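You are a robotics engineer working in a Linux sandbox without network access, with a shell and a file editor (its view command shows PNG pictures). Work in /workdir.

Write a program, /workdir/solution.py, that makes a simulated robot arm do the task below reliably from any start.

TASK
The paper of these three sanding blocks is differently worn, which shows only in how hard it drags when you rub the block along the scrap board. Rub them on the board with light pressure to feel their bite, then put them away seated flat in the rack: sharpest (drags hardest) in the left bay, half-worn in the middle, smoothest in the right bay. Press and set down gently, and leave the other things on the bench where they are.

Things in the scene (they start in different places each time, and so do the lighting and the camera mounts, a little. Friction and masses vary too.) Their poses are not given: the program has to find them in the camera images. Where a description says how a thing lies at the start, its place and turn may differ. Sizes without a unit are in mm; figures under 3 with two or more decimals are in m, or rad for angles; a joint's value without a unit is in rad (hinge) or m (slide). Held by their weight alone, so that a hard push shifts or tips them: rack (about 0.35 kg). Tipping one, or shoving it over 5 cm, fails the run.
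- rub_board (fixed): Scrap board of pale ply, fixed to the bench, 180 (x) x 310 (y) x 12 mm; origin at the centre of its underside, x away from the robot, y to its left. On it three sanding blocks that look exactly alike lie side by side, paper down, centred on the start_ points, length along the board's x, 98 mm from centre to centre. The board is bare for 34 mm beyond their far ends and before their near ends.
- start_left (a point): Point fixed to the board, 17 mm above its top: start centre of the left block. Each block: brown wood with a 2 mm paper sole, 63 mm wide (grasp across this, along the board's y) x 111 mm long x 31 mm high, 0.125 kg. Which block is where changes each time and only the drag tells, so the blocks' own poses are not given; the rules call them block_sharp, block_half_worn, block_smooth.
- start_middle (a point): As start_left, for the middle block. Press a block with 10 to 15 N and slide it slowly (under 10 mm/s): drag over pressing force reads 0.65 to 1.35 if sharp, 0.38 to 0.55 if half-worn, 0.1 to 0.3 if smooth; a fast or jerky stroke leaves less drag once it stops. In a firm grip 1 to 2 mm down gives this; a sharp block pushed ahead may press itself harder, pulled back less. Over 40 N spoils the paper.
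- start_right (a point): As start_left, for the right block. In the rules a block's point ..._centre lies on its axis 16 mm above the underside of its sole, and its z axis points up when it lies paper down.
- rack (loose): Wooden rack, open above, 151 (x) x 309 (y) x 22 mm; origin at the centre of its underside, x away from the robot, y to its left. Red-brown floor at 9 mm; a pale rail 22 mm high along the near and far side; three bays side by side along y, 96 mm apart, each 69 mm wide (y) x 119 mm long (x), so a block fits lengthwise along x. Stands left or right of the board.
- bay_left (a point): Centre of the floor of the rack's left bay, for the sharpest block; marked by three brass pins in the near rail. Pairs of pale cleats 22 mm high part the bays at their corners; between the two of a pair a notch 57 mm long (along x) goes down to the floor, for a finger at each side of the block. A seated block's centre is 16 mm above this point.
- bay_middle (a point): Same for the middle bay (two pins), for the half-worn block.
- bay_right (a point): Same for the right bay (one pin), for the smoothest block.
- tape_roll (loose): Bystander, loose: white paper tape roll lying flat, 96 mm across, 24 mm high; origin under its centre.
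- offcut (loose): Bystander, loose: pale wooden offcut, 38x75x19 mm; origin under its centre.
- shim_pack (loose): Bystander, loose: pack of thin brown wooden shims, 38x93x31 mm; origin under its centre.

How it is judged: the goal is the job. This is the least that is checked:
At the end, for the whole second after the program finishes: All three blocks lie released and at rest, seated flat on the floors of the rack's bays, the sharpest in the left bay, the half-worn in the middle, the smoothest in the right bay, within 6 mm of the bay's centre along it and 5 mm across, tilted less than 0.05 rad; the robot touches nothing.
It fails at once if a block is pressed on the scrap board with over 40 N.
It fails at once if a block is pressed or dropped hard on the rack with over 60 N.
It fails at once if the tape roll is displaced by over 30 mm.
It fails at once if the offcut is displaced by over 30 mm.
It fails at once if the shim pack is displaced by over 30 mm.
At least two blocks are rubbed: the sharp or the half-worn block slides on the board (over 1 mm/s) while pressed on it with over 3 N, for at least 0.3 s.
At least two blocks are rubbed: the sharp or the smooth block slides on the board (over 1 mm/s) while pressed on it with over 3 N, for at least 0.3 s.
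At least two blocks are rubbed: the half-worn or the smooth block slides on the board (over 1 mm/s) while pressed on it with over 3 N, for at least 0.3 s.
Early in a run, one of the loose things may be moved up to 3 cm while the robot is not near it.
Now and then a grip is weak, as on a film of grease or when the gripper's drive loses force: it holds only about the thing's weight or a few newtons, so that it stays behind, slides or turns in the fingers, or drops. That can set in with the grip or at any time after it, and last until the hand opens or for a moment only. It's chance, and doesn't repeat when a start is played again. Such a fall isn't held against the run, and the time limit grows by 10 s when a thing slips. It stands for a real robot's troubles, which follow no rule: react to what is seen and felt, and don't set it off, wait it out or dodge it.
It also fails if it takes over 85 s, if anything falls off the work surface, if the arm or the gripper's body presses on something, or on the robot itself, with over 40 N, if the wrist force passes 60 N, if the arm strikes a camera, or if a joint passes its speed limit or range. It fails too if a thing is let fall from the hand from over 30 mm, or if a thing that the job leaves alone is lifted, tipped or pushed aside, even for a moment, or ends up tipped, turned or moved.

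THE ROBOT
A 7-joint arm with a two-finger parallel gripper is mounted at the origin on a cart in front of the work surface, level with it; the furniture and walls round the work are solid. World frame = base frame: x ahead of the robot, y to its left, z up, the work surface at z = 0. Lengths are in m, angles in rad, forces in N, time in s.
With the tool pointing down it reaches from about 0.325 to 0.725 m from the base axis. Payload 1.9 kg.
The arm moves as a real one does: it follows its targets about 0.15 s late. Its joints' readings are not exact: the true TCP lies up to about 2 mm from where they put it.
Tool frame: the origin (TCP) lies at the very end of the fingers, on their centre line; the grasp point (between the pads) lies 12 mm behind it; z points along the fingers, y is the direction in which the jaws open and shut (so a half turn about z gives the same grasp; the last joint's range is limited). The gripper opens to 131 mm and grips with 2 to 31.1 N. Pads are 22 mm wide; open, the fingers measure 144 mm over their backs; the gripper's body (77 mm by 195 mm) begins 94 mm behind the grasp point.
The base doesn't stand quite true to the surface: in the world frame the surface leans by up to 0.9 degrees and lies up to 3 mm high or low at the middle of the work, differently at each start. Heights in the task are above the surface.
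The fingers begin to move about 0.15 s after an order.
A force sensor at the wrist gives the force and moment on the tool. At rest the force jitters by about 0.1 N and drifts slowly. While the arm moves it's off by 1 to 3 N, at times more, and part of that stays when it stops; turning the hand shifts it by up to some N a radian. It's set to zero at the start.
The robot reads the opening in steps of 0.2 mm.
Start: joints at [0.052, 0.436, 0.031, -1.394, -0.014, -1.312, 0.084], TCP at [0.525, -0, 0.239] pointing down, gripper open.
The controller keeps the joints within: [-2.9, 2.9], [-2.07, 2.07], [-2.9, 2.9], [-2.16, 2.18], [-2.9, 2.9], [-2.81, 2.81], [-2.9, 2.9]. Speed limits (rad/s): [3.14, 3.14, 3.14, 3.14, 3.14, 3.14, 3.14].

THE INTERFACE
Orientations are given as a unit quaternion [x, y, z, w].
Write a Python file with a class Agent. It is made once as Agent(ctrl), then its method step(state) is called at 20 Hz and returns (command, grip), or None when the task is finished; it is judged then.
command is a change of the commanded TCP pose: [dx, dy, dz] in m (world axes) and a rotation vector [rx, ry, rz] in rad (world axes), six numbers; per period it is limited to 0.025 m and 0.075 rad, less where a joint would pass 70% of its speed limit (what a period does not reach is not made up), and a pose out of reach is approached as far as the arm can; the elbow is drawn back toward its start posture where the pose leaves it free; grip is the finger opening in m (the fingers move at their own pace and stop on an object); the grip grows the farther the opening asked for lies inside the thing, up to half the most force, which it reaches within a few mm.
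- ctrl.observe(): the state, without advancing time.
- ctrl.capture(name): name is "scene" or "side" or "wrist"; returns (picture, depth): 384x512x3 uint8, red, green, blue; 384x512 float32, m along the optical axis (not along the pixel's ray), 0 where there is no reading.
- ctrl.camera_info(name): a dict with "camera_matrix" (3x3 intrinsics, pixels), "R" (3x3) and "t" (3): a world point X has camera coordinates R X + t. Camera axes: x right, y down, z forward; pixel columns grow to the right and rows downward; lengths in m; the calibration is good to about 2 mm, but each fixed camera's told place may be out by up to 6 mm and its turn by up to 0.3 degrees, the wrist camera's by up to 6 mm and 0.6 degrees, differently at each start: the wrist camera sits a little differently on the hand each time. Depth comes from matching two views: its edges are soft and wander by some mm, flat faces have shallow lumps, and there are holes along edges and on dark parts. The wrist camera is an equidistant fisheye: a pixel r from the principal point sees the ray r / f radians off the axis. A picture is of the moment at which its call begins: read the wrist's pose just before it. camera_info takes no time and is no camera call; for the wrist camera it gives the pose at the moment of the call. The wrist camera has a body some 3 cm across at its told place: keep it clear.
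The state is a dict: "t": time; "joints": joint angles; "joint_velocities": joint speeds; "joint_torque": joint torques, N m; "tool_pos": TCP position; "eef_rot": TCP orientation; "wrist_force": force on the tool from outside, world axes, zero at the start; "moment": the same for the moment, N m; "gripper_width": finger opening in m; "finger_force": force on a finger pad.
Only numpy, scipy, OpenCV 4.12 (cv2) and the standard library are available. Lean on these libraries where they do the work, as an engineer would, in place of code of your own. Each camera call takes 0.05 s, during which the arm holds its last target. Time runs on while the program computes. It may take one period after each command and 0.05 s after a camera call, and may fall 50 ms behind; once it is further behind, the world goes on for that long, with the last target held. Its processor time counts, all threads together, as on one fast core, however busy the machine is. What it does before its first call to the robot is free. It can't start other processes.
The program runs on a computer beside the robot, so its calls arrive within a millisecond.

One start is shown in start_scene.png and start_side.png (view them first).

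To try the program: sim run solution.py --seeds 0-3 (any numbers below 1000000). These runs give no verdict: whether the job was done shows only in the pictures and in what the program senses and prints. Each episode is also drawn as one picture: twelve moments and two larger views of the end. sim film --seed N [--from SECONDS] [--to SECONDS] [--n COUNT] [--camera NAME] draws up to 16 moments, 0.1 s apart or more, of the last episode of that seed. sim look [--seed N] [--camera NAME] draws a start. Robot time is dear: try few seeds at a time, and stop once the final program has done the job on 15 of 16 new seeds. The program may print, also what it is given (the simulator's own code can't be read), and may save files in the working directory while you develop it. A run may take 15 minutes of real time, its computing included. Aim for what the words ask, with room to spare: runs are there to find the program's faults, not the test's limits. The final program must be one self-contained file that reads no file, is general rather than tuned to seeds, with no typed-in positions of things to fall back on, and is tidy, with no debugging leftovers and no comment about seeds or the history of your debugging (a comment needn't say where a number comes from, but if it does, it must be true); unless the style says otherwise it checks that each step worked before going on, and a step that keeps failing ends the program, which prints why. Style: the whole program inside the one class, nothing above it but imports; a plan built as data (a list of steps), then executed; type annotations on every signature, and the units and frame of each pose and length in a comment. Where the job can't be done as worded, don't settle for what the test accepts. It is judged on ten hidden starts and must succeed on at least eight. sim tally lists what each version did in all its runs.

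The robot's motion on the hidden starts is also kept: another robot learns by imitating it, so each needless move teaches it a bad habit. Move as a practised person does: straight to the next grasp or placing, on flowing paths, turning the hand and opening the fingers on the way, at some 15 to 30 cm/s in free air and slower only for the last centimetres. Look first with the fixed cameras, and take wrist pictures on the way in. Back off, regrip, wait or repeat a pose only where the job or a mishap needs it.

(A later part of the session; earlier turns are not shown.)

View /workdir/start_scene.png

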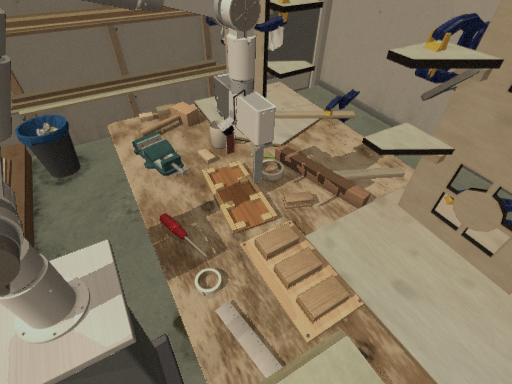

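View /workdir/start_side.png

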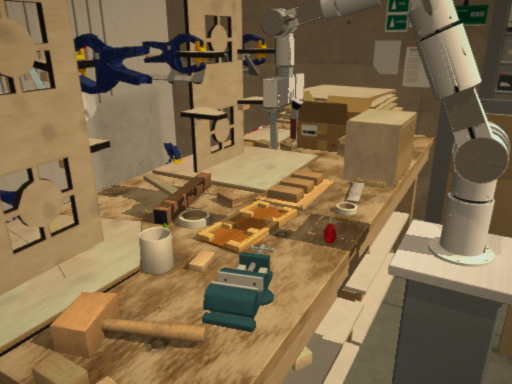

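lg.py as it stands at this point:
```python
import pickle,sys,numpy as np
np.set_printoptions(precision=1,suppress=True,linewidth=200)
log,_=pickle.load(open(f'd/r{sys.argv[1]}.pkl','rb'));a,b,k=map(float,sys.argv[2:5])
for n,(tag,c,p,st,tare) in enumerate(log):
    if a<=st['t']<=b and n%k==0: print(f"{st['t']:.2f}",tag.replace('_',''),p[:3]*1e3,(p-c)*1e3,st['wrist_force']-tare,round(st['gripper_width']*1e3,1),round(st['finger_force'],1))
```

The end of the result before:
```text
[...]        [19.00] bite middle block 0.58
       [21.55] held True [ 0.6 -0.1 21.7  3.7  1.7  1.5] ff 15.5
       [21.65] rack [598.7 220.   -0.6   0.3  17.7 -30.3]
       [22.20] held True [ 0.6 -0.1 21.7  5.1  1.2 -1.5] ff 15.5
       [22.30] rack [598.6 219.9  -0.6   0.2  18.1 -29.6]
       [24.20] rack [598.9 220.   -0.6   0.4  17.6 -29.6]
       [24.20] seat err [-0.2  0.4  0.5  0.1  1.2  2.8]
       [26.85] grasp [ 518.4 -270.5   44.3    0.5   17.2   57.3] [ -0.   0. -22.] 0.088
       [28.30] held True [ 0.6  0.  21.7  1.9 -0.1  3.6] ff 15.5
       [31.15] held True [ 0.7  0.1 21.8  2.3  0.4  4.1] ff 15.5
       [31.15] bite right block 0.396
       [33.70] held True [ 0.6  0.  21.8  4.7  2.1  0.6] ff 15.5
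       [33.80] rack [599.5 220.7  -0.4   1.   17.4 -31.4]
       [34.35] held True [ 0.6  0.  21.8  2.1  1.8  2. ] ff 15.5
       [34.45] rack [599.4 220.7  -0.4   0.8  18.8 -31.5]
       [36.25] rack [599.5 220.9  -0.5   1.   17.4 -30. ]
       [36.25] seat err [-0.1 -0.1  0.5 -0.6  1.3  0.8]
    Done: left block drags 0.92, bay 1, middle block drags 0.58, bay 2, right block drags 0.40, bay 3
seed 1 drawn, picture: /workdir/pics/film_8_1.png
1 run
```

```bash
cd /workdir; python3 lg.py 8559647 0 12.5 2;  python3 lg.py 8559647 15.2 19.3 2; python3 lg.py 8559647 27.5 31.5 1
```

View /workdir/pics/film_8_1.png

```text
0.00 survey [522.3   1.1 236.2] [-2.7  1.1 -2.3  1.9  6.5  0.9] [0. 0. 0.] 131.2 0.0
0.25 pick/wait [522.3   1.1 236.2] [-2.4  2.2  0.2  1.9  6.2 -0. ] [-0.1 -0.  -0.3] 126.5 0.0
0.35 pick/wait [522.5   1.1 236.2] [-1.2  5.9  7.7  1.9  4.7 -1.6] [-0.2  0.2  0.4] 107.9 0.0
0.45 pick/wait [523.4  -0.4 234.1] [ 1.4 10.8 19.3  1.7 -1.2 -3.8] [-0.3  0.6  0.8] 91.2 0.0
0.55 pick/wait [523.   -5.5 225.7] [ 3.4 14.9 30.3  0.2 -3.8 -7.6] [0.5 1.1 1.2] 88.4 0.0
0.65 pick/wait [521.3 -12.5 210.9] [  4.7  19.   38.9   0.2  -4.3 -10.7] [ 0.3  0.7 -0.4] 88.1 0.0
0.75 pick/wait [518.9 -21.8 191.1] [  5.4  21.5  44.3   0.2  -4.6 -12.7] [ 0.4  1.  -1.4] 88.1 0.0
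0.85 pick/wait [515.9 -32.9 167.7] [  5.5  21.8  45.    0.1  -3.9 -13.3] [-0.5 -0.3 -0.1] 88.1 0.0
0.95 pick/finishglides [512.6 -44.6 143. ] [  4.8  19.9  41.2   0.1  -2.6 -12.8] [ 0.2  0.4 -0. ] 88.1 0.0
1.10 pick/finishglides [507.2 -58.9 112.8] [  2.   13.9  36.3   0.    3.2 -17.5] [-1.3 -0.1 -0.5] 88.1 0.0
1.20 pick/finishglides [508.4 -66.1  95.2] [  4.1   8.6  32.7  -0.1  -5.2 -13. ] [0.9 0.3 0.2] 88.1 0.0
1.30 pick/finishglides [503.1 -72.8  74.1] [-1.   2.3 23.5  0.5  4.9 -9.9] [-0.7 -0.3  0.8] 88.1 0.0
1.40 pick/finishglides [503.5 -74.3  60.4] [-0.7  0.8 20.9  0.7  2.5 -3.8] [ 0.7  0.3 -0.1] 88.1 0.0
1.50 pick/finishglides [503.2 -75.   48.4] [-0.9  0.1 18.   0.7  2.5 -1.7] [ 0.  -0.2 -0.1] 88.1 0.0
1.60 pick/finishglides [503.8 -74.8  37.9] [-0.3  0.3 13.4  0.8  1.2 -0.3] [-0.2  1.1 -0.9] 88.1 0.0
1.70 pick/finishglides [503.7 -75.   29.4] [-0.5  0.1  6.9  0.6  1.6 -0.1] [-0.3 -0.1 -0.4] 88.1 0.0
1.80 pick/finishglides [503.8 -75.2  24.5] [-0.3 -0.1  2.1  0.3  1.2 -0.1] [-0.3  0.4  0.3] 88.1 0.0
1.90 pick/wait [504.  -75.6  23. ] [-0.1 -0.5  0.6 -0.3  0.3 -0.2] [0.2 0.1 0.1] 88.1 0.0
2.00 pick/wait [504.4 -75.4  22.9] [ 0.2 -0.2  0.4 -0.3 -0.6  0.1] [0.  0.1 0.2] 88.1 0.0
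2.10 pick/wait [504.3 -75.3  22.8] [ 0.2 -0.2  0.4 -0.2 -0.7  0.1] [-0.  -0.   0.2] 83.2 0.0
2.20 pick/wait [504.2 -75.2  22.7] [ 0.1 -0.1  0.2 -0.1 -0.4 -0. ] [-0.1 -0.1 -0.3] 64.8 0.0
2.30 pick/wait [504.2 -75.3  22.6] [ 0.1 -0.1  0.2 -0.3 -0.4 -0. ] [ 0.2 -0.1  0.2] 63.1 15.5
2.40 rub [504.2 -75.3  22.7] [ 0.1 -0.2  0.6 -0.3 -0.5  0. ] [-0.2 -0.2  0.8] 63.1 15.5
2.55 rub [504.3 -75.3  22.7] [ 0.1 -0.1  1.4 -0.2 -0.5 -0. ] [-0.1 -0.1  1.8] 63.1 15.5
2.65 rub [504.3 -75.3  22.7] [ 0.1 -0.1  2.2 -0.3 -0.4 -0. ] [-1.   0.4  5.4] 63.1 15.5
2.75 rub [504.2 -75.2  22.6] [ 0.5 -0.1  2.6 -0.3 -0.2 -0. ] [-1.8  0.7  9.3] 63.1 15.5
2.85 rub [504.2 -75.3  22.6] [ 1.3 -0.1  2.7 -0.4 -0.3 -0.1] [-2.5  1.2 11.6] 63.1 15.5
2.95 rub [504.3 -75.3  22.6] [ 2.1 -0.   2.7 -0.4 -1.3 -0.1] [-2.7  1.3 13. ] 63.1 15.5
3.05 rub [504.3 -75.2  22.6] [ 3.   0.   2.5 -0.5 -3.1  0. ] [-2.   1.3 14.4] 63.1 15.5
3.15 rub [504.2 -75.3  22.6] [ 3.7  0.   2.3 -0.6 -5.6 -0.3] [-0.9  1.2 12.4] 63.1 15.5
3.25 rub [504.3 -75.3  22.6] [ 4.6  0.1  2.4 -0.7 -8.4 -0.7] [ 0.4  1.1 11.3] 63.1 15.5
3.35 rub [504.3 -75.3  22.6] [  5.4   0.1   2.6  -0.9 -11.   -1. ] [ 0.9  0.6 10.7] 63.1 15.6
3.45 rub [504.3 -75.2  22.6] [  6.2   0.2   2.8  -1.  -13.2  -1.1] [ 1.6  1.2 10.2] 63.1 15.6
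3.55 rub [504.3 -75.3  22.6] [  7.    0.2   3.   -1.1 -15.4  -1.4] [ 2.3  1.2 10.4] 63.1 15.6
3.65 rub [504.3 -75.3  22.6] [  7.8   0.3   3.2  -1.2 -17.6  -1.7] [2.6 1.  9.9] 63.1 15.6
3.75 rub [504.3 -75.3  22.6] [  8.6   0.3   3.4  -1.4 -19.6  -1.8] [3.6 1.  9.6] 63.1 15.6
3.85 rub [504.3 -75.3  22.6] [  9.4   0.3   3.8  -1.5 -21.6  -2. ] [4.1 1.1 9.2] 63.1 15.6
3.95 rub [504.3 -75.3  22.6] [ 10.1   0.4   4.1  -1.7 -23.5  -2.2] [4.8 0.8 8.7] 63.1 15.6
4.05 rub [504.3 -75.2  22.6] [ 11.    0.5   4.5  -1.7 -25.7  -2.2] [5.2 1.  8.4] 63.1 15.6
4.15 rub [504.3 -75.3  22.6] [ 11.8   0.5   4.8  -1.9 -27.4  -2.3] [5.8 1.  9.2] 63.1 15.6
4.25 rub [504.3 -75.3  22.6] [ 12.6   0.5   5.1  -2.  -29.2  -2.6] [6.1 1.1 9.9] 63.1 15.6
4.35 rub [504.3 -75.3  22.6] [ 13.4   0.6   5.2  -2.2 -31.   -2.7] [ 6.4  1.4 10.7] 63.1 15.6
4.45 rub [504.3 -75.3  22.6] [ 14.1   0.6   5.4  -2.3 -32.7  -2.8] [ 7.   1.2 10.6] 63.1 15.6
4.55 rub [504.3 -75.2  22.6] [ 14.9   0.7   5.5  -2.4 -34.5  -3. ] [ 7.7  1.3 10.5] 63.1 15.6
4.65 rub [504.3 -75.3  22.6] [ 15.7   0.7   5.7  -2.6 -36.4  -3.1] [ 8.4  1.1 10.5] 63.1 15.6
4.75 rub [504.3 -75.2  22.6] [ 16.5   0.7   5.9  -2.6 -38.2  -3.2] [ 9.1  1.5 10.4] 63.1 15.6
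4.85 rub [504.3 -75.3  22.6] [ 17.3   0.7   6.1  -2.8 -40.1  -3.4] [ 9.8  1.4 10.3] 63.1 15.6
4.95 rub [504.2 -75.3  22.6] [ 18.1   0.8   6.2  -2.9 -41.9  -3.5] [10.4  1.2 10.4] 63.1 15.6
5.05 rub [504.2 -75.2  22.5] [ 18.8   0.9   6.4  -3.  -43.5  -3.2] [10.8  1.3 10.2] 63.1 15.6
5.15 rub [504.1 -75.3  22.6] [ 19.5   0.9   6.6  -3.2 -45.   -1.6] [11.3  1.3 10.6] 63.1 15.6
5.25 rub [503.3 -75.4  22.6] [ 19.6   0.8   6.7  -3.5 -44.6   2.1] [10.1  1.6 12.3] 63.1 15.6
5.35 rub [503.2 -75.4  22.6] [ 20.3   0.8   6.7  -3.7 -45.8   3.4] [11.4  1.5 11.8] 63.1 15.6
5.45 rub [502.9 -75.4  22.6] [ 20.8   0.9   6.7  -3.8 -46.5   4.7] [11.8  1.4 11.9] 63.1 15.6
5.55 rub [502.8 -75.4  22.6] [ 21.4   0.9   6.6  -4.  -47.6   6. ] [12.1  1.5 13.3] 63.1 15.6
5.65 rub [502.3 -75.5  22.6] [ 21.8   0.9   6.5  -4.1 -48.    6.7] [11.9  1.5 13.8] 63.1 15.6
5.75 rub [501.7 -75.6  22.6] [ 21.9   0.8   6.4  -4.4 -48.1   7.7] [12.3  2.  13.5] 63.1 15.5
5.85 rub [500.8 -75.7  22.6] [ 21.8   0.8   6.3  -4.4 -47.3   7.5] [12.5  1.8 12.2] 63.1 15.6
5.95 rub [499.8 -75.8  22.6] [ 21.6   0.7   6.3  -4.6 -46.    7.7] [12.1  1.7 11.1] 63.1 15.5
6.05 rub [498.6 -75.9  22.6] [ 21.3   0.6   6.3  -4.6 -44.6   7. ] [13.1  1.5 10.5] 63.1 15.5
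6.15 rub [497.7 -76.   22.6] [ 21.2   0.6   6.2  -4.6 -43.6   6.4] [12.5  1.4 12. ] 63.1 15.5
6.25 rub [496.7 -76.1  22.6] [ 20.9   0.6   6.1  -4.5 -42.8   5.7] [11.8  1.8 12.6] 63.1 15.5
6.35 rub [495.9 -76.1  22.6] [ 20.9   0.5   6.2  -4.5 -42.8   5.2] [11.2  1.2 13.1] 63.1 15.5
6.50 rub/wait [494.4 -76.3  22.6] [  9.3   0.1   3.1  -2.3 -20.6   2. ] [11.4  1.  13.5] 63.1 15.5
6.60 place/travel/rise [494.3 -76.3  22.6] [-0.4 -0.  -1.9 -0.3 -0.6 -0.5] [10.8  1.2 10.3] 63.1 15.5
6.70 place/travel/rise [494.1 -76.3  22.7] [ -1.3  -0.1 -12.5   0.    2.2   0.1] [4.3 0.1 2.6] 63.1 15.5
6.80 place/travel/rise [489.8 -76.1  24.4] [ -5.6   0.1 -28.3   1.8  13.2  -1.7] [-1.3  0.4 -3.7] 63.1 15.5
6.90 place/wait [492.4 -76.   36.7] [ -3.    0.2 -33.3   1.6   7.4  -1. ] [ 0.3 -0.2 -2.7] 63.1 15.5
7.00 place/wait [494.6 -75.8  54.7] [ -1.   -0.3 -25.7   1.1   2.1  -0. ] [-0.1 -0.3 -1.5] 63.1 15.5
7.10 place/wait [495.3 -75.8  70.5] [ -0.8  -2.8 -11.9   0.7  -0.5   0.5] [-0.5  0.2 -0.7] 63.1 15.5
7.20 place/wait [496.  -75.1  79.6] [-1.2 -7.1 -2.8  0.  -2.   1.2] [-0.4 -0.2 -1.2] 63.1 15.5
7.30 place/wait [495.8 -72.2  81.4] [ -3.1 -12.3  -1.    0.3   0.6   2.1] [-0.3 -0.9 -1.9] 63.1 15.5
7.40 place/wait [496.6 -67.   81.8] [ -4.7 -18.7  -0.5  -0.1   1.5   3.3] [-0.2 -1.  -1.5] 63.1 15.5
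7.50 place/wait [499.1 -58.2  82.5] [ -5.4 -25.1   0.2  -0.3  -0.2   5.4] [-0.1 -0.7 -0.6] 63.1 15.5
7.60 place/wait [501.8 -45.6  82.5] [ -6.6 -31.    0.2   0.1   0.    8. ] [-0.1 -0.4 -1.9] 63.1 15.5
7.70 place/wait [505.1 -30.   82.3] [ -7.9 -37.    0.2   0.2   0.1  10. ] [-0.2 -1.1 -1.1] 63.1 15.5
7.80 place/wait [509.2 -11.2  82.3] [ -9.  -42.6   0.2   0.2   0.2  11.7] [-0.9 -0.8 -0.1] 63.1 15.5
7.90 place/wait [513.8  10.9  82.1] [-10.  -47.1   0.2   0.4   0.3  13.4] [-0.5 -0.5 -1.2] 63.1 15.5
8.00 place/wait [519.1  35.6  82. ] [-10.7 -50.6   0.1   0.5   0.3  14.8] [-0.7  0.2 -0.8] 63.1 15.5
8.10 place/wait [524.7  62.4  81.8] [-11.3 -53.1   0.    0.5   0.6  15.8] [-1.  -0.1 -0.9] 63.1 15.5
8.20 place/wait [530.6  90.7  81.6] [-11.5 -54.2  -0.1   0.5   0.8  16.5] [ 0.   1.3 -2.4] 63.1 15.5
8.30 place/wait [536.6 120.   81.3] [-11.6 -53.9  -0.3   0.6   1.2  16.9] [-1.   1.  -0.5] 63.1 15.5
8.40 place/wait [542.6 149.4  80.9] [-11.5 -52.3  -0.5   0.5   1.6  17. ] [ 0.8 -0.3 -0.9] 63.1 15.5
8.50 place/wait [548.5 178.2  80.6] [-11.1 -49.5  -0.8   0.4   1.9  16.5] [ 0.2 -0.1 -2. ] 63.1 15.5
8.60 place/wait [554.  205.8  80.1] [-10.6 -45.5  -1.1   0.2   2.6  15.8] [-0.7  1.4 -2.3] 63.1 15.5
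8.70 place/wait [559.2 231.6  79.7] [ -9.8 -40.6  -1.5   0.1   3.   14.6] [ 0.1 -0.2 -2.3] 63.1 15.5
8.80 place/wait [563.8 254.8  79.3] [ -8.9 -34.8  -1.8  -0.1   3.4  13.2] [ 0.3 -0.5 -1.7] 63.1 15.5
8.90 place/wait [567.8 275.2  78.9] [ -7.9 -28.6  -2.2  -0.4   3.9  11.5] [-0.6 -0.6 -2.6] 63.1 15.5
9.00 place [571.2 292.2  78.5] [ -6.8 -22.1  -2.6  -0.6   4.3   9.7] [-0.1 -0.3 -2. ] 63.1 15.5
9.15 place/wait [573.7 309.5  77.8] [ -7.5 -13.6  -3.2  -0.6   6.1   6.7] [-0.5  0.1 -1.3] 63.1 15.5
9.25 place/wait [578.5 315.9  79.7] [-8.7 -6.7 -1.2 -2.6  1.5 -5.1] [ 1.2 -0.1 -0.8] 63.1 15.5
9.35 place/wait [580.4 323.6  79.3] [-14.    4.6   1.   -0.5   4.1  -9.9] [-0.9  0.4 -1.5] 63.1 15.5
9.45 place/wait [587.2 323.1  79.3] [-11.8   7.    8.1  -0.7   1.9  -9.6] [-0.6  0.8 -1.3] 63.1 15.5
9.55 place/wait [595.6 317.3  76.6] [-4.   1.6 15.3 -1.7 -1.2 -7.6] [ 0.9  0.5 -0.7] 63.1 15.5
9.65 place/wait [599.1 314.3  68.8] [-0.5 -1.4 17.6 -1.9  0.1 -5. ] [ 0.3 -1.1 -1.2] 63.1 15.5
9.75 place/wait [599.6 315.6  59.4] [-0.  -0.2 15.1  0.1  0.3 -1.6] [-0.1  0.  -0.5] 63.1 15.5
9.90 place/finishglides [598.8 315.4  46.3] [-0.7 -0.3  4.8 -0.8  2.5 -0. ] [-0.3 -0.1 -1.2] 63.1 15.5
10.00 place/finishglides [599.2 316.1  43.5] [-0.4  0.2  3.   1.5 -0.1  0.7] [ 0.1  0.3 -0.8] 63.1 15.5
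10.10 place/finishglides [599.8 315.9  42.1] [ 0.1 -0.   4.6  2.5 -2.   0.2] [ 0.3  0.1 -0.6] 63.1 15.5
10.20 place/finishglides [599.8 315.4  40.2] [ 0.1 -0.6  7.1  0.6 -1.3 -0.2] [0.4 0.  0.3] 63.1 15.5
10.30 place/finishglides [599.8 316.   36.9] [ 0.1  0.1  8.8  0.7 -0.7 -0. ] [ 0.7 -0.2 -0.4] 63.1 15.5
10.40 place/finishglides [600.1 315.9  32.6] [ 0.4 -0.   9.   0.4 -1.  -0.1] [ 0.4  0.1 -0.4] 63.1 15.5
10.50 place/finishglides [599.6 316.   27.3] [-0.1  0.1  6.5 -0.1  0.2  0.2] [ 0.5  0.3 -0.5] 63.1 15.5
10.60 place/finishglides [599.4 316.   23. ] [-0.3  0.1  3.3 -0.3  0.7  0.3] [ 0.7  0.2 -0.8] 63.1 15.5
10.70 place/touchdown [599.4 316.1  20.7] [-0.3  0.1  1.4 -0.2  0.5  0.3] [ 0.   0.  -0.4] 63.1 15.5
10.80 place/touchdown [599.6 316.2  19.9] [-0.1  0.2  1.4  0.  -0.   0.4] [-0.1  0.1 -0.5] 63.1 15.5
10.90 place/touchdown [599.9 316.1  19.5] [ 0.2  0.2  1.8  0.2 -0.7  0.2] [ 0.4  0.2 -0.1] 63.1 15.5
11.00 place/touchdown [599.8 316.   18.6] [ 0.1  0.   1.7  0.1 -0.3 -0. ] [ 0.2 -0.2 -0.5] 63.1 15.5
11.10 place/open [599.8 316.   18.2] [ 0.1  0.   0.   0.1 -0.4 -0.1] [-0.9 -0.1  3.1] 63.1 15.6
11.20 place/open [599.8 316.   18.2] [ 0.1  0.1 -0.   0.1 -0.4  0.1] [-1.  -0.3  2.9] 63.1 15.6
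11.30 check/check/rise [600.4 316.2  17.9] [ 0.7  0.2 -0.6  0.6 -1.7  0. ] [0.5 0.5 0.8] 67.7 0.0
11.40 check/check/rise [600.  316.   17.7] [ 0.3  0.1 -6.9  0.4 -0.7 -0.2] [0.6 0.3 0.7] 78.3 0.0
11.50 check/check/rise [598.7 315.5  18.4] [ -0.9  -0.5 -20.7  -1.3   2.6   0.1] [ 0.2 -0.   0.1] 79.7 0.0
11.60 check/check/rise [598.1 315.2  25.6] [ -1.6  -0.8 -30.6  -2.7   4.6   0.1] [-1.   0.3 -0.4] 79.9 0.0
11.75 pick/wait [601.  316.   50.8] [  1.3   0.1 -20.    0.7  -3.7  -0.3] [ 0.1 -0.2  1.6] 79.9 0.0
11.85 pick/wait [600.1 315.9  60.5] [  0.5   0.5 -10.9   0.2  -1.3  -0.4] [-0.6 -0.3  1.2] 79.9 0.0
11.95 pick/wait [600.3 316.2  69.5] [ 1.   2.6 -1.9  1.1 -2.4 -0.2] [ 0.5 -0.1  1.8] 84.2 0.0
12.05 pick/wait [600.2 315.4  71.6] [ 1.6  5.5  0.2  1.  -2.1 -0.7] [ 0.3 -0.1  0.8] 87.5 0.0
12.15 pick/wait [598.6 313.3  70.8] [ 1.1  9.5 -0.7  0.1  1.5 -0.7] [0.1 0.3 0.3] 87.9 0.0
12.25 pick/wait [597.7 309.5  70.9] [ 1.9 14.6 -0.6  0.5  1.3 -1. ] [-0.   0.9  0.8] 88.1 0.0
12.35 pick/wait [596.8 302.4  71.2] [ 3.2 19.3 -0.3  0.1  0.7 -2.3] [0.6 0.1 0.4] 88.1 0.0
12.45 pick/wait [595.3 292.8  71.4] [ 4.4 24.4 -0.1 -0.   0.3 -3.6] [0.3 0.5 1.2] 88.1 0.0
15.20 pick/finishglides [ 511.  -172.5   26.2] [-0.4  0.1  3.9  1.   1.5  0. ] [ 0.  -0.3 -0.2] 88.1 0.0
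15.30 pick/wait [ 511.1 -172.7   23.1] [-0.3 -0.1  0.8  0.5  1.  -0.1] [-0.3  0.6  0. ] 88.1 0.0
15.40 pick/wait [ 511.6 -173.    22.8] [ 0.1 -0.4  0.5 -0.4 -0.3 -0.1] [0.4 0.2 0.6] 88.1 0.0
15.50 pick/wait [ 511.7 -173.    22.7] [ 0.3 -0.4  0.4 -0.7 -0.6  0.3] [-0.  -0.1 -0.1] 83.2 0.0
15.60 pick/wait [ 511.6 -172.9   22.6] [ 0.2 -0.2  0.3 -0.5 -0.5  0.2] [-0.2 -0.1 -0.1] 64.8 0.0
15.70 pick/wait [ 511.7 -172.9   22.6] [ 0.2 -0.3  0.3 -0.6 -0.6  0.2] [-0.1 -0.3  0.3] 63.1 15.5
15.80 rub [ 511.6 -173.    22.6] [ 0.2 -0.3  0.7 -0.6 -0.6  0.1] [ 0.  -0.1  0.6] 63.1 15.5
15.95 rub [ 511.6 -172.9   22.6] [ 0.2 -0.3  1.5 -0.5 -0.7  0.2] [-0.2 -0.1  1.8] 63.1 15.5
16.05 rub [ 511.6 -172.9   22.6] [ 0.2 -0.3  2.3 -0.6 -0.5  0.3] [-0.9  0.5  5. ] 63.1 15.5
16.15 rub [ 511.7 -172.9   22.6] [ 0.2 -0.2  2.8 -0.6 -0.4  0.2] [-1.7  1.2  8.7] 63.1 15.5
16.25 rub [ 511.6 -172.9   22.6] [ 1.  -0.2  2.9 -0.6 -0.2  0.2] [-2.6  1.4 11.1] 63.1 15.5
16.35 rub [ 511.6 -173.    22.6] [ 1.8 -0.2  2.9 -0.8 -0.9  0.2] [-2.7  1.6 12.7] 63.1 15.5
16.45 rub [ 511.6 -172.9   22.6] [ 2.6 -0.1  2.7 -0.9 -2.3  0.3] [-2.   1.8 14.6] 63.1 15.5
16.55 rub [ 511.7 -172.9   22.6] [ 3.5 -0.1  2.6 -1.1 -4.8  0.4] [-1.4  1.7 13.8] 63.1 15.6
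16.65 rub [ 511.7 -173.    22.6] [ 4.2 -0.1  2.5 -1.4 -7.4 -0.1] [-0.1  1.4 12.6] 63.1 15.6
16.75 rub [ 511.7 -172.9   22.5] [ 5.1  0.   2.5 -1.7 -9.9 -0.3] [ 0.6  1.1 11.3] 63.1 15.6
16.85 rub [ 511.7 -172.9   22.6] [  5.9  -0.    2.8  -2.  -12.2  -0.6] [ 1.5  1.  10. ] 63.1 15.6
16.95 rub [ 511.7 -172.9   22.5] [  6.7   0.1   2.9  -2.2 -14.3  -0.7] [ 1.9  0.8 10.4] 63.1 15.6
17.05 rub [ 511.7 -172.9   22.5] [  7.5   0.1   3.1  -2.5 -16.5  -0.9] [ 2.5  1.  10.5] 63.1 15.6
17.15 rub [ 511.7 -172.9   22.5] [  8.3   0.2   3.3  -2.8 -18.4  -0.8] [ 3.4  1.  10. ] 63.1 15.6
17.25 rub [ 511.7 -172.9   22.5] [  9.1   0.2   3.6  -3.1 -20.4  -1.1] [4.  0.9 9.5] 63.1 15.6
17.35 rub [ 511.7 -172.9   22.6] [  9.9   0.3   3.9  -3.4 -22.3  -1.1] [4.6 0.9 8.9] 63.1 15.6
17.45 rub [ 511.7 -173.    22.6] [ 10.7   0.2   4.3  -3.7 -24.2  -1.4] [5.1 1.  8.9] 63.1 15.6
17.55 rub [ 511.  -173.1   22.6] [ 10.8   0.2   4.6  -3.9 -24.2  -0.2] [4.9 1.  9.4] 63.1 15.6
17.65 rub [ 511.  -173.1   22.5] [ 11.5   0.2   4.8  -4.2 -25.5  -0. ] [ 5.3  1.  10. ] 63.1 15.6
17.75 rub [ 511.  -173.1   22.5] [ 12.4   0.3   5.   -4.5 -27.3   0.2] [ 6.2  1.  10.6] 63.1 15.6
17.85 rub [ 510.5 -173.2   22.5] [ 12.7   0.2   5.1  -4.7 -27.9   0.9] [ 6.1  1.4 11.4] 63.1 15.6
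17.95 rub [ 510.4 -173.2   22.5] [ 13.3   0.2   5.2  -5.  -29.    1.3] [ 6.5  1.4 11.7] 63.1 15.6
18.05 rub [ 510.1 -173.2   22.6] [ 13.9   0.2   5.2  -5.3 -29.9   1.8] [ 6.7  1.4 12.5] 63.1 15.6
18.15 rub [ 509.9 -173.3   22.5] [ 14.4   0.2   5.1  -5.5 -30.9   2.4] [ 7.1  1.3 12.8] 63.1 15.6
18.25 rub [ 509.6 -173.3   22.5] [ 14.9   0.2   5.   -5.8 -31.6   2.9] [ 7.6  1.2 13.7] 63.1 15.6
18.35 rub [ 508.7 -173.5   22.6] [ 14.8   0.    4.9  -6.  -31.    3.4] [ 7.4  1.1 13.3] 63.1 15.6
18.45 rub [ 507.8 -173.7   22.6] [ 14.7  -0.    4.8  -6.2 -30.2   3.9] [ 6.3  1.3 13.9] 63.1 15.6
18.55 rub [ 506.9 -173.8   22.6] [ 14.6  -0.1   4.7  -6.5 -29.3   4.6] [ 6.6  1.  13.5] 63.1 15.6
18.65 rub [ 505.8 -173.9   22.6] [ 14.3  -0.2   4.8  -6.7 -27.9   4.9] [ 7.1  0.7 11.6] 63.1 15.6
18.75 rub [ 504.8 -174.    22.6] [ 14.1  -0.2   4.8  -7.  -26.7   5.4] [ 7.1  0.2 11.9] 63.1 15.5
18.85 rub [ 504.1 -174.    22.6] [ 14.3  -0.2   4.9  -7.1 -26.8   5.5] [ 7.6  0.6 11.9] 63.1 15.5
18.95 rub [ 503.4 -174.    22.6] [ 14.4  -0.2   4.9  -7.1 -27.2   5.7] [ 7.6  0.4 11.7] 63.1 15.5
19.10 rub/wait [ 502.2 -174.2   22.6] [  6.1  -0.2   2.5  -3.7 -13.5   2.9] [ 7.2  0.6 11.9] 63.1 15.5
19.20 place/travel/rise [ 501.9 -174.2   22.6] [-0.6 -0.1 -1.9 -0.7 -0.7  0.7] [ 6.2  0.4 11.1] 63.1 15.5
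19.30 place/travel/rise [ 501.9 -174.2   22.7] [ -1.2  -0.1 -12.5  -0.1   1.3   0.7] [ 2.5 -0.1  3.7] 63.1 15.5
27.50 pick/finishglides [ 518.3 -269.7   37.5] [ 0.2  0.9 13.1  1.7  0.5  1.2] [-0.5 -0.4  1.4] 88.1 0.0
27.55 pick/finishglides [ 518.2 -269.7   32.8] [0.1 0.9 9.9 1.8 0.7 1.1] [ 0.3 -0.6  1.1] 88.1 0.0
27.60 pick/finishglides [ 517.8 -270.1   29. ] [-0.2  0.4  6.7  1.4  1.1  0.5] [ 0.2 -0.   1.1] 88.1 0.0
27.65 pick/finishglides [ 517.6 -270.4   26.1] [-0.4  0.1  3.9  1.1  1.3 -0.1] [-0.1 -0.5  0.6] 88.1 0.0
27.70 pick/finishglides [ 517.7 -270.5   24.2] [-0.4  0.   1.9  0.9  1.1 -0.1] [ 0.  -0.3  1.2] 88.1 0.0
27.75 pick [ 517.8 -270.4   23.1] [-0.2  0.1  0.8  0.8  0.7  0. ] [-0.4  0.1  1.3] 88.1 0.0
27.80 pick/wait [ 518.  -270.5   22.7] [0.  0.1 0.5 0.4 0.2 0.1] [-0.3 -0.1  1.2] 88.1 0.0
27.85 pick/wait [ 518.2 -270.6   22.7] [ 0.2 -0.1  0.4  0.  -0.3  0.1] [-0.3  0.2  1.4] 88.1 0.0
27.90 pick/wait [ 518.3 -270.7   22.8] [ 0.3 -0.2  0.5 -0.3 -0.7  0.1] [-0.1 -0.1  1.2] 88.1 0.0
27.95 pick/wait [ 518.3 -270.7   22.7] [ 0.3 -0.2  0.4 -0.4 -0.7  0.1] [-0.3  0.   1.2] 88.1 0.0
28.00 pick/wait [ 518.3 -270.7   22.7] [ 0.2 -0.2  0.4 -0.4 -0.6  0.1] [ 0.  -0.1  0.2] 83.2 0.0
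28.05 pick/wait [ 518.2 -270.7   22.6] [ 0.2 -0.2  0.4 -0.5 -0.5  0. ] [0.3 0.1 0.1] 74.7 0.0
28.10 pick/wait [ 518.2 -270.7   22.5] [ 0.2 -0.2  0.3 -0.4 -0.4  0. ] [0.3 0.1 0.2] 64.8 0.0
28.15 pick/wait [ 518.1 -270.7   22.5] [ 0.1 -0.2  0.2 -0.5 -0.3  0.2] [0.4 0.3 0.3] 63.1 15.5
28.20 pick/wait [ 518.2 -270.8   22.5] [ 0.1 -0.2  0.3 -0.6 -0.3  0.2] [0.2 0.1 0.5] 63.1 15.5
28.25 pick/wait [ 518.2 -270.7   22.5] [ 0.1 -0.2  0.3 -0.5 -0.4  0.2] [ 0.1 -0.   0.4] 63.1 15.5
28.30 rub [ 518.2 -270.7   22.5] [ 0.1 -0.2  0.7 -0.6 -0.3  0.2] [0.3 0.1 0.6] 63.1 15.5
28.40 rub [ 518.2 -270.8   22.5] [ 0.2 -0.2  1.1 -0.6 -0.4  0.2] [0.3 0.1 0.7] 63.1 15.5
28.45 rub [ 518.2 -270.7   22.5] [ 0.2 -0.2  1.5 -0.6 -0.3  0.2] [0.1 0.2 1.5] 63.1 15.5
28.50 rub [ 518.2 -270.7   22.5] [ 0.1 -0.2  1.8 -0.5 -0.1  0.2] [-0.1  0.4  2.6] 63.1 15.5
28.55 rub [ 518.2 -270.7   22.6] [ 0.2 -0.2  2.3 -0.6 -0.3  0.1] [-0.6  0.5  3.9] 63.1 15.5
28.60 rub [ 518.2 -270.7   22.5] [ 0.2 -0.2  2.6 -0.6 -0.2  0.2] [-0.8  0.9  6. ] 63.1 15.5
28.65 rub [ 518.1 -270.7   22.5] [ 0.1 -0.2  2.8 -0.7 -0.1  0.2] [-1.5  1.3  7.6] 63.1 15.5
28.70 rub [ 518.2 -270.7   22.5] [ 0.1 -0.2  3.  -0.7 -0.1  0.1] [-1.5  1.5  8.7] 63.1 15.6
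28.75 rub [ 518.2 -270.7   22.5] [ 0.6 -0.2  3.1 -0.7 -0.1  0.2] [-1.7  1.9 10. ] 63.1 15.6
28.80 rub [ 518.2 -270.8   22.5] [ 0.9 -0.2  3.2 -0.8 -0.1  0.1] [-2.2  2.1 10.9] 63.1 15.6
28.85 rub [ 518.2 -270.7   22.5] [ 1.4 -0.2  3.3 -0.9 -0.4  0.2] [-2.1  2.2 11.3] 63.1 15.6
28.90 rub [ 518.2 -270.7   22.5] [ 1.8 -0.1  3.3 -1.  -0.8  0.1] [-1.9  2.5 12.4] 63.1 15.6
28.95 rub [ 518.2 -270.7   22.5] [ 2.2 -0.1  3.2 -1.1 -1.3  0.2] [-1.7  2.4 13.5] 63.1 15.6
29.00 rub [ 518.2 -270.7   22.5] [ 2.6 -0.1  3.1 -1.3 -2.2  0.1] [-1.4  2.4 14.3] 63.1 15.6
29.05 rub [ 518.2 -270.7   22.5] [ 3.  -0.1  3.  -1.6 -3.1  0.2] [-0.9  2.2 13.7] 63.1 15.6
29.10 rub [ 518.2 -270.7   22.5] [ 3.4 -0.1  3.  -2.  -4.2  0.2] [-0.7  2.2 12.5] 63.1 15.6
29.15 rub [ 518.2 -270.7   22.5] [ 3.8 -0.   3.  -2.4 -5.4  0.4] [-0.   2.1 12.6] 63.1 15.6
29.20 rub [ 518.2 -270.7   22.4] [ 4.2  0.   2.9 -2.7 -6.6  0.6] [ 0.3  1.8 13. ] 63.1 15.6
29.25 rub [ 518.2 -270.7   22.4] [ 4.6  0.1  2.9 -3.  -7.7  0.8] [ 0.6  1.6 11.7] 63.1 15.6
29.30 rub [ 518.2 -270.7   22.4] [ 5.   0.   3.  -3.4 -8.8  0.8] [ 1.   1.4 10.9] 63.1 15.6
29.35 rub [ 518.2 -270.7   22.4] [ 5.4  0.1  3.1 -3.7 -9.8  1. ] [ 1.4  1.  10.6] 63.1 15.6
29.40 rub [ 518.3 -270.7   22.5] [  5.8   0.1   3.2  -4.  -11.    1.1] [ 1.7  1.2 10.6] 63.1 15.6
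29.45 rub [ 518.3 -270.7   22.4] [  6.2   0.1   3.3  -4.2 -12.    1.3] [ 2.1  1.2 10.6] 63.1 15.6
29.50 rub [ 518.3 -270.8   22.5] [  6.6   0.1   3.4  -4.4 -13.1   1.3] [ 2.3  1.2 10.7] 63.1 15.6
29.55 rub [ 518.2 -270.7   22.5] [  7.    0.1   3.5  -4.6 -14.    1.6] [ 2.4  1.4 10.7] 63.1 15.6
29.60 rub [ 518.2 -270.8   22.4] [  7.4   0.1   3.5  -4.8 -15.    1.7] [ 2.7  1.4 11.1] 63.1 15.6
29.65 rub [ 518.2 -270.8   22.4] [  7.8   0.1   3.6  -5.  -15.9   1.7] [ 2.9  1.4 10.8] 63.1 15.6
29.70 rub [ 518.2 -270.7   22.4] [  8.2   0.2   3.7  -5.2 -16.8   1.9] [ 3.3  1.4 10.5] 63.1 15.6
29.75 rub [ 518.2 -270.8   22.4] [  8.6   0.2   3.7  -5.4 -17.7   1.9] [ 3.8  1.3 10.6] 63.1 15.6
29.80 rub [ 518.3 -270.7   22.4] [  9.    0.3   3.8  -5.5 -18.6   2.1] [ 4.   1.2 10.3] 63.1 15.6
29.85 rub [ 518.3 -270.7   22.4] [  9.4   0.3   4.   -5.7 -19.6   2.3] [ 4.5  1.3 10.1] 63.1 15.5
29.90 rub [ 518.  -270.7   22.4] [  9.6   0.3   4.   -5.9 -19.8   3.1] [ 4.4  1.  10.1] 63.1 15.6
29.95 rub [ 517.6 -270.9   22.4] [  9.5   0.1   4.2  -6.  -19.6   3.8] [ 4.3  1.4 10.1] 63.1 15.5
30.00 rub [ 517.4 -271.    22.4] [  9.7   0.    4.3  -6.2 -19.9   4. ] [ 4.3  1.4 10.3] 63.1 15.5
30.05 rub [ 517.2 -271.    22.4] [ 10.    0.1   4.3  -6.4 -20.2   4.2] [ 4.1  1.  10.7] 63.1 15.5
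30.10 rub [ 517.  -271.1   22.4] [ 10.2   0.    4.4  -6.5 -20.4   4.3] [ 4.   1.3 10.8] 63.1 15.5
30.15 rub [ 516.9 -271.2   22.4] [ 10.4  -0.1   4.5  -6.8 -20.8   4.3] [ 4.1  1.3 11.4] 63.1 15.5
30.20 rub [ 516.7 -271.2   22.4] [ 10.6  -0.1   4.5  -6.9 -21.1   4.4] [ 4.4  1.3 11.2] 63.1 15.5
30.25 rub [ 516.6 -271.2   22.4] [ 10.9  -0.1   4.6  -7.1 -21.5   4.5] [ 4.5  1.6 12. ] 63.1 15.5
30.30 rub [ 516.4 -271.3   22.5] [ 11.1  -0.2   4.6  -7.4 -21.8   4.6] [ 4.9  1.5 12.1] 63.1 15.5
30.35 rub [ 516.1 -271.4   22.4] [ 11.2  -0.2   4.6  -7.5 -21.8   4.5] [ 5.   1.3 12.1] 63.1 15.5
30.40 rub [ 515.7 -271.5   22.4] [ 11.3  -0.3   4.6  -7.7 -21.8   4.6] [ 5.   1.8 11.9] 63.1 15.5
30.45 rub [ 515.4 -271.6   22.4] [ 11.3  -0.4   4.6  -7.9 -21.9   4.3] [ 5.1  1.5 11.9] 63.1 15.5
30.50 rub [ 515.1 -271.7   22.5] [ 11.4  -0.4   4.7  -8.1 -21.9   4.5] [ 5.1  1.5 12. ] 63.1 15.5
30.55 rub [ 514.7 -271.8   22.5] [ 11.4  -0.5   4.7  -8.2 -21.8   4.3] [ 4.9  1.5 12. ] 63.1 15.5
30.60 rub [ 514.3 -271.9   22.5] [ 11.4  -0.6   4.7  -8.3 -21.6   4.2] [ 5.1  1.4 11.9] 63.1 15.5
30.65 rub [ 513.8 -272.    22.5] [ 11.3  -0.7   4.7  -8.4 -21.2   4.2] [ 4.9  1.4 12.4] 63.1 15.5
30.70 rub [ 513.3 -272.1   22.4] [ 11.3  -0.8   4.7  -8.4 -20.9   4. ] [ 4.8  1.1 11.2] 63.1 15.5
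30.75 rub [ 512.9 -272.2   22.5] [ 11.2  -0.8   4.8  -8.4 -20.5   4. ] [ 4.6  1.  11.1] 63.1 15.5
30.80 rub [ 512.4 -272.3   22.5] [ 11.2  -0.9   4.8  -8.4 -20.3   3.7] [ 4.8  0.8 12.1] 63.1 15.5
30.85 rub [ 512.1 -272.4   22.5] [ 11.2  -1.    4.9  -8.5 -20.2   3.7] [ 4.7  0.8 12. ] 63.1 15.5
30.90 rub [ 511.7 -272.4   22.5] [ 11.2  -1.    4.9  -8.6 -20.2   3.7] [ 4.8  0.7 12.1] 63.1 15.5
30.95 rub [ 511.3 -272.5   22.5] [ 11.3  -1.    4.9  -8.6 -20.2   3.8] [ 5.   0.7 11.8] 63.1 15.5
31.00 rub [ 510.9 -272.6   22.5] [ 11.2  -1.1   4.9  -8.8 -20.2   3.7] [ 5.   0.6 12.1] 63.1 15.5
31.05 rub [ 510.5 -272.7   22.5] [ 11.3  -1.2   4.9  -8.9 -20.2   3.8] [ 4.7  0.8 11.8] 63.1 15.5
31.10 rub [ 510.1 -272.7   22.5] [ 11.2  -1.2   4.9  -8.9 -20.3   3.8] [ 5.2  0.6 11.9] 63.1 15.5
31.15 rub/wait [ 509.7 -272.8   22.5] [ 10.5  -1.3   4.8  -8.7 -19.7   3.7] [ 4.7  0.9 12. ] 63.1 15.5
31.25 rub/wait [ 508.9 -273.    22.5] [  4.6  -0.8   2.5  -4.7 -10.1   1.8] [ 4.7  0.8 13.2] 63.1 15.5
31.30 place/travel/rise [ 508.8 -273.    22.5] [ 1.3 -0.4  0.8 -2.3 -4.3  0.7] [ 4.6  0.4 12.1] 63.1 15.5
31.35 place/travel/rise [ 508.7 -273.    22.5] [-0.7 -0.2 -1.9 -0.9 -0.7  0. ] [ 4.2  0.4 11.2] 63.1 15.5
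31.40 place/travel/rise [ 508.7 -273.    22.5] [-1.1 -0.2 -6.2 -0.3  0.2 -0.2] [2.8 0.8 8.4] 63.1 15.5
31.45 place/travel/rise [ 508.7 -273.    22.5] [ -1.   -0.2 -12.6  -0.3   0.7   0.1] [1.3 0.2 4.5] 63.1 15.5
31.50 place/travel/rise [ 508.2 -272.9   22.7] [ -1.5  -0.  -20.6   0.6   2.3  -0.6] [ 0.8 -0.7  0. ] 63.1 15.5
```

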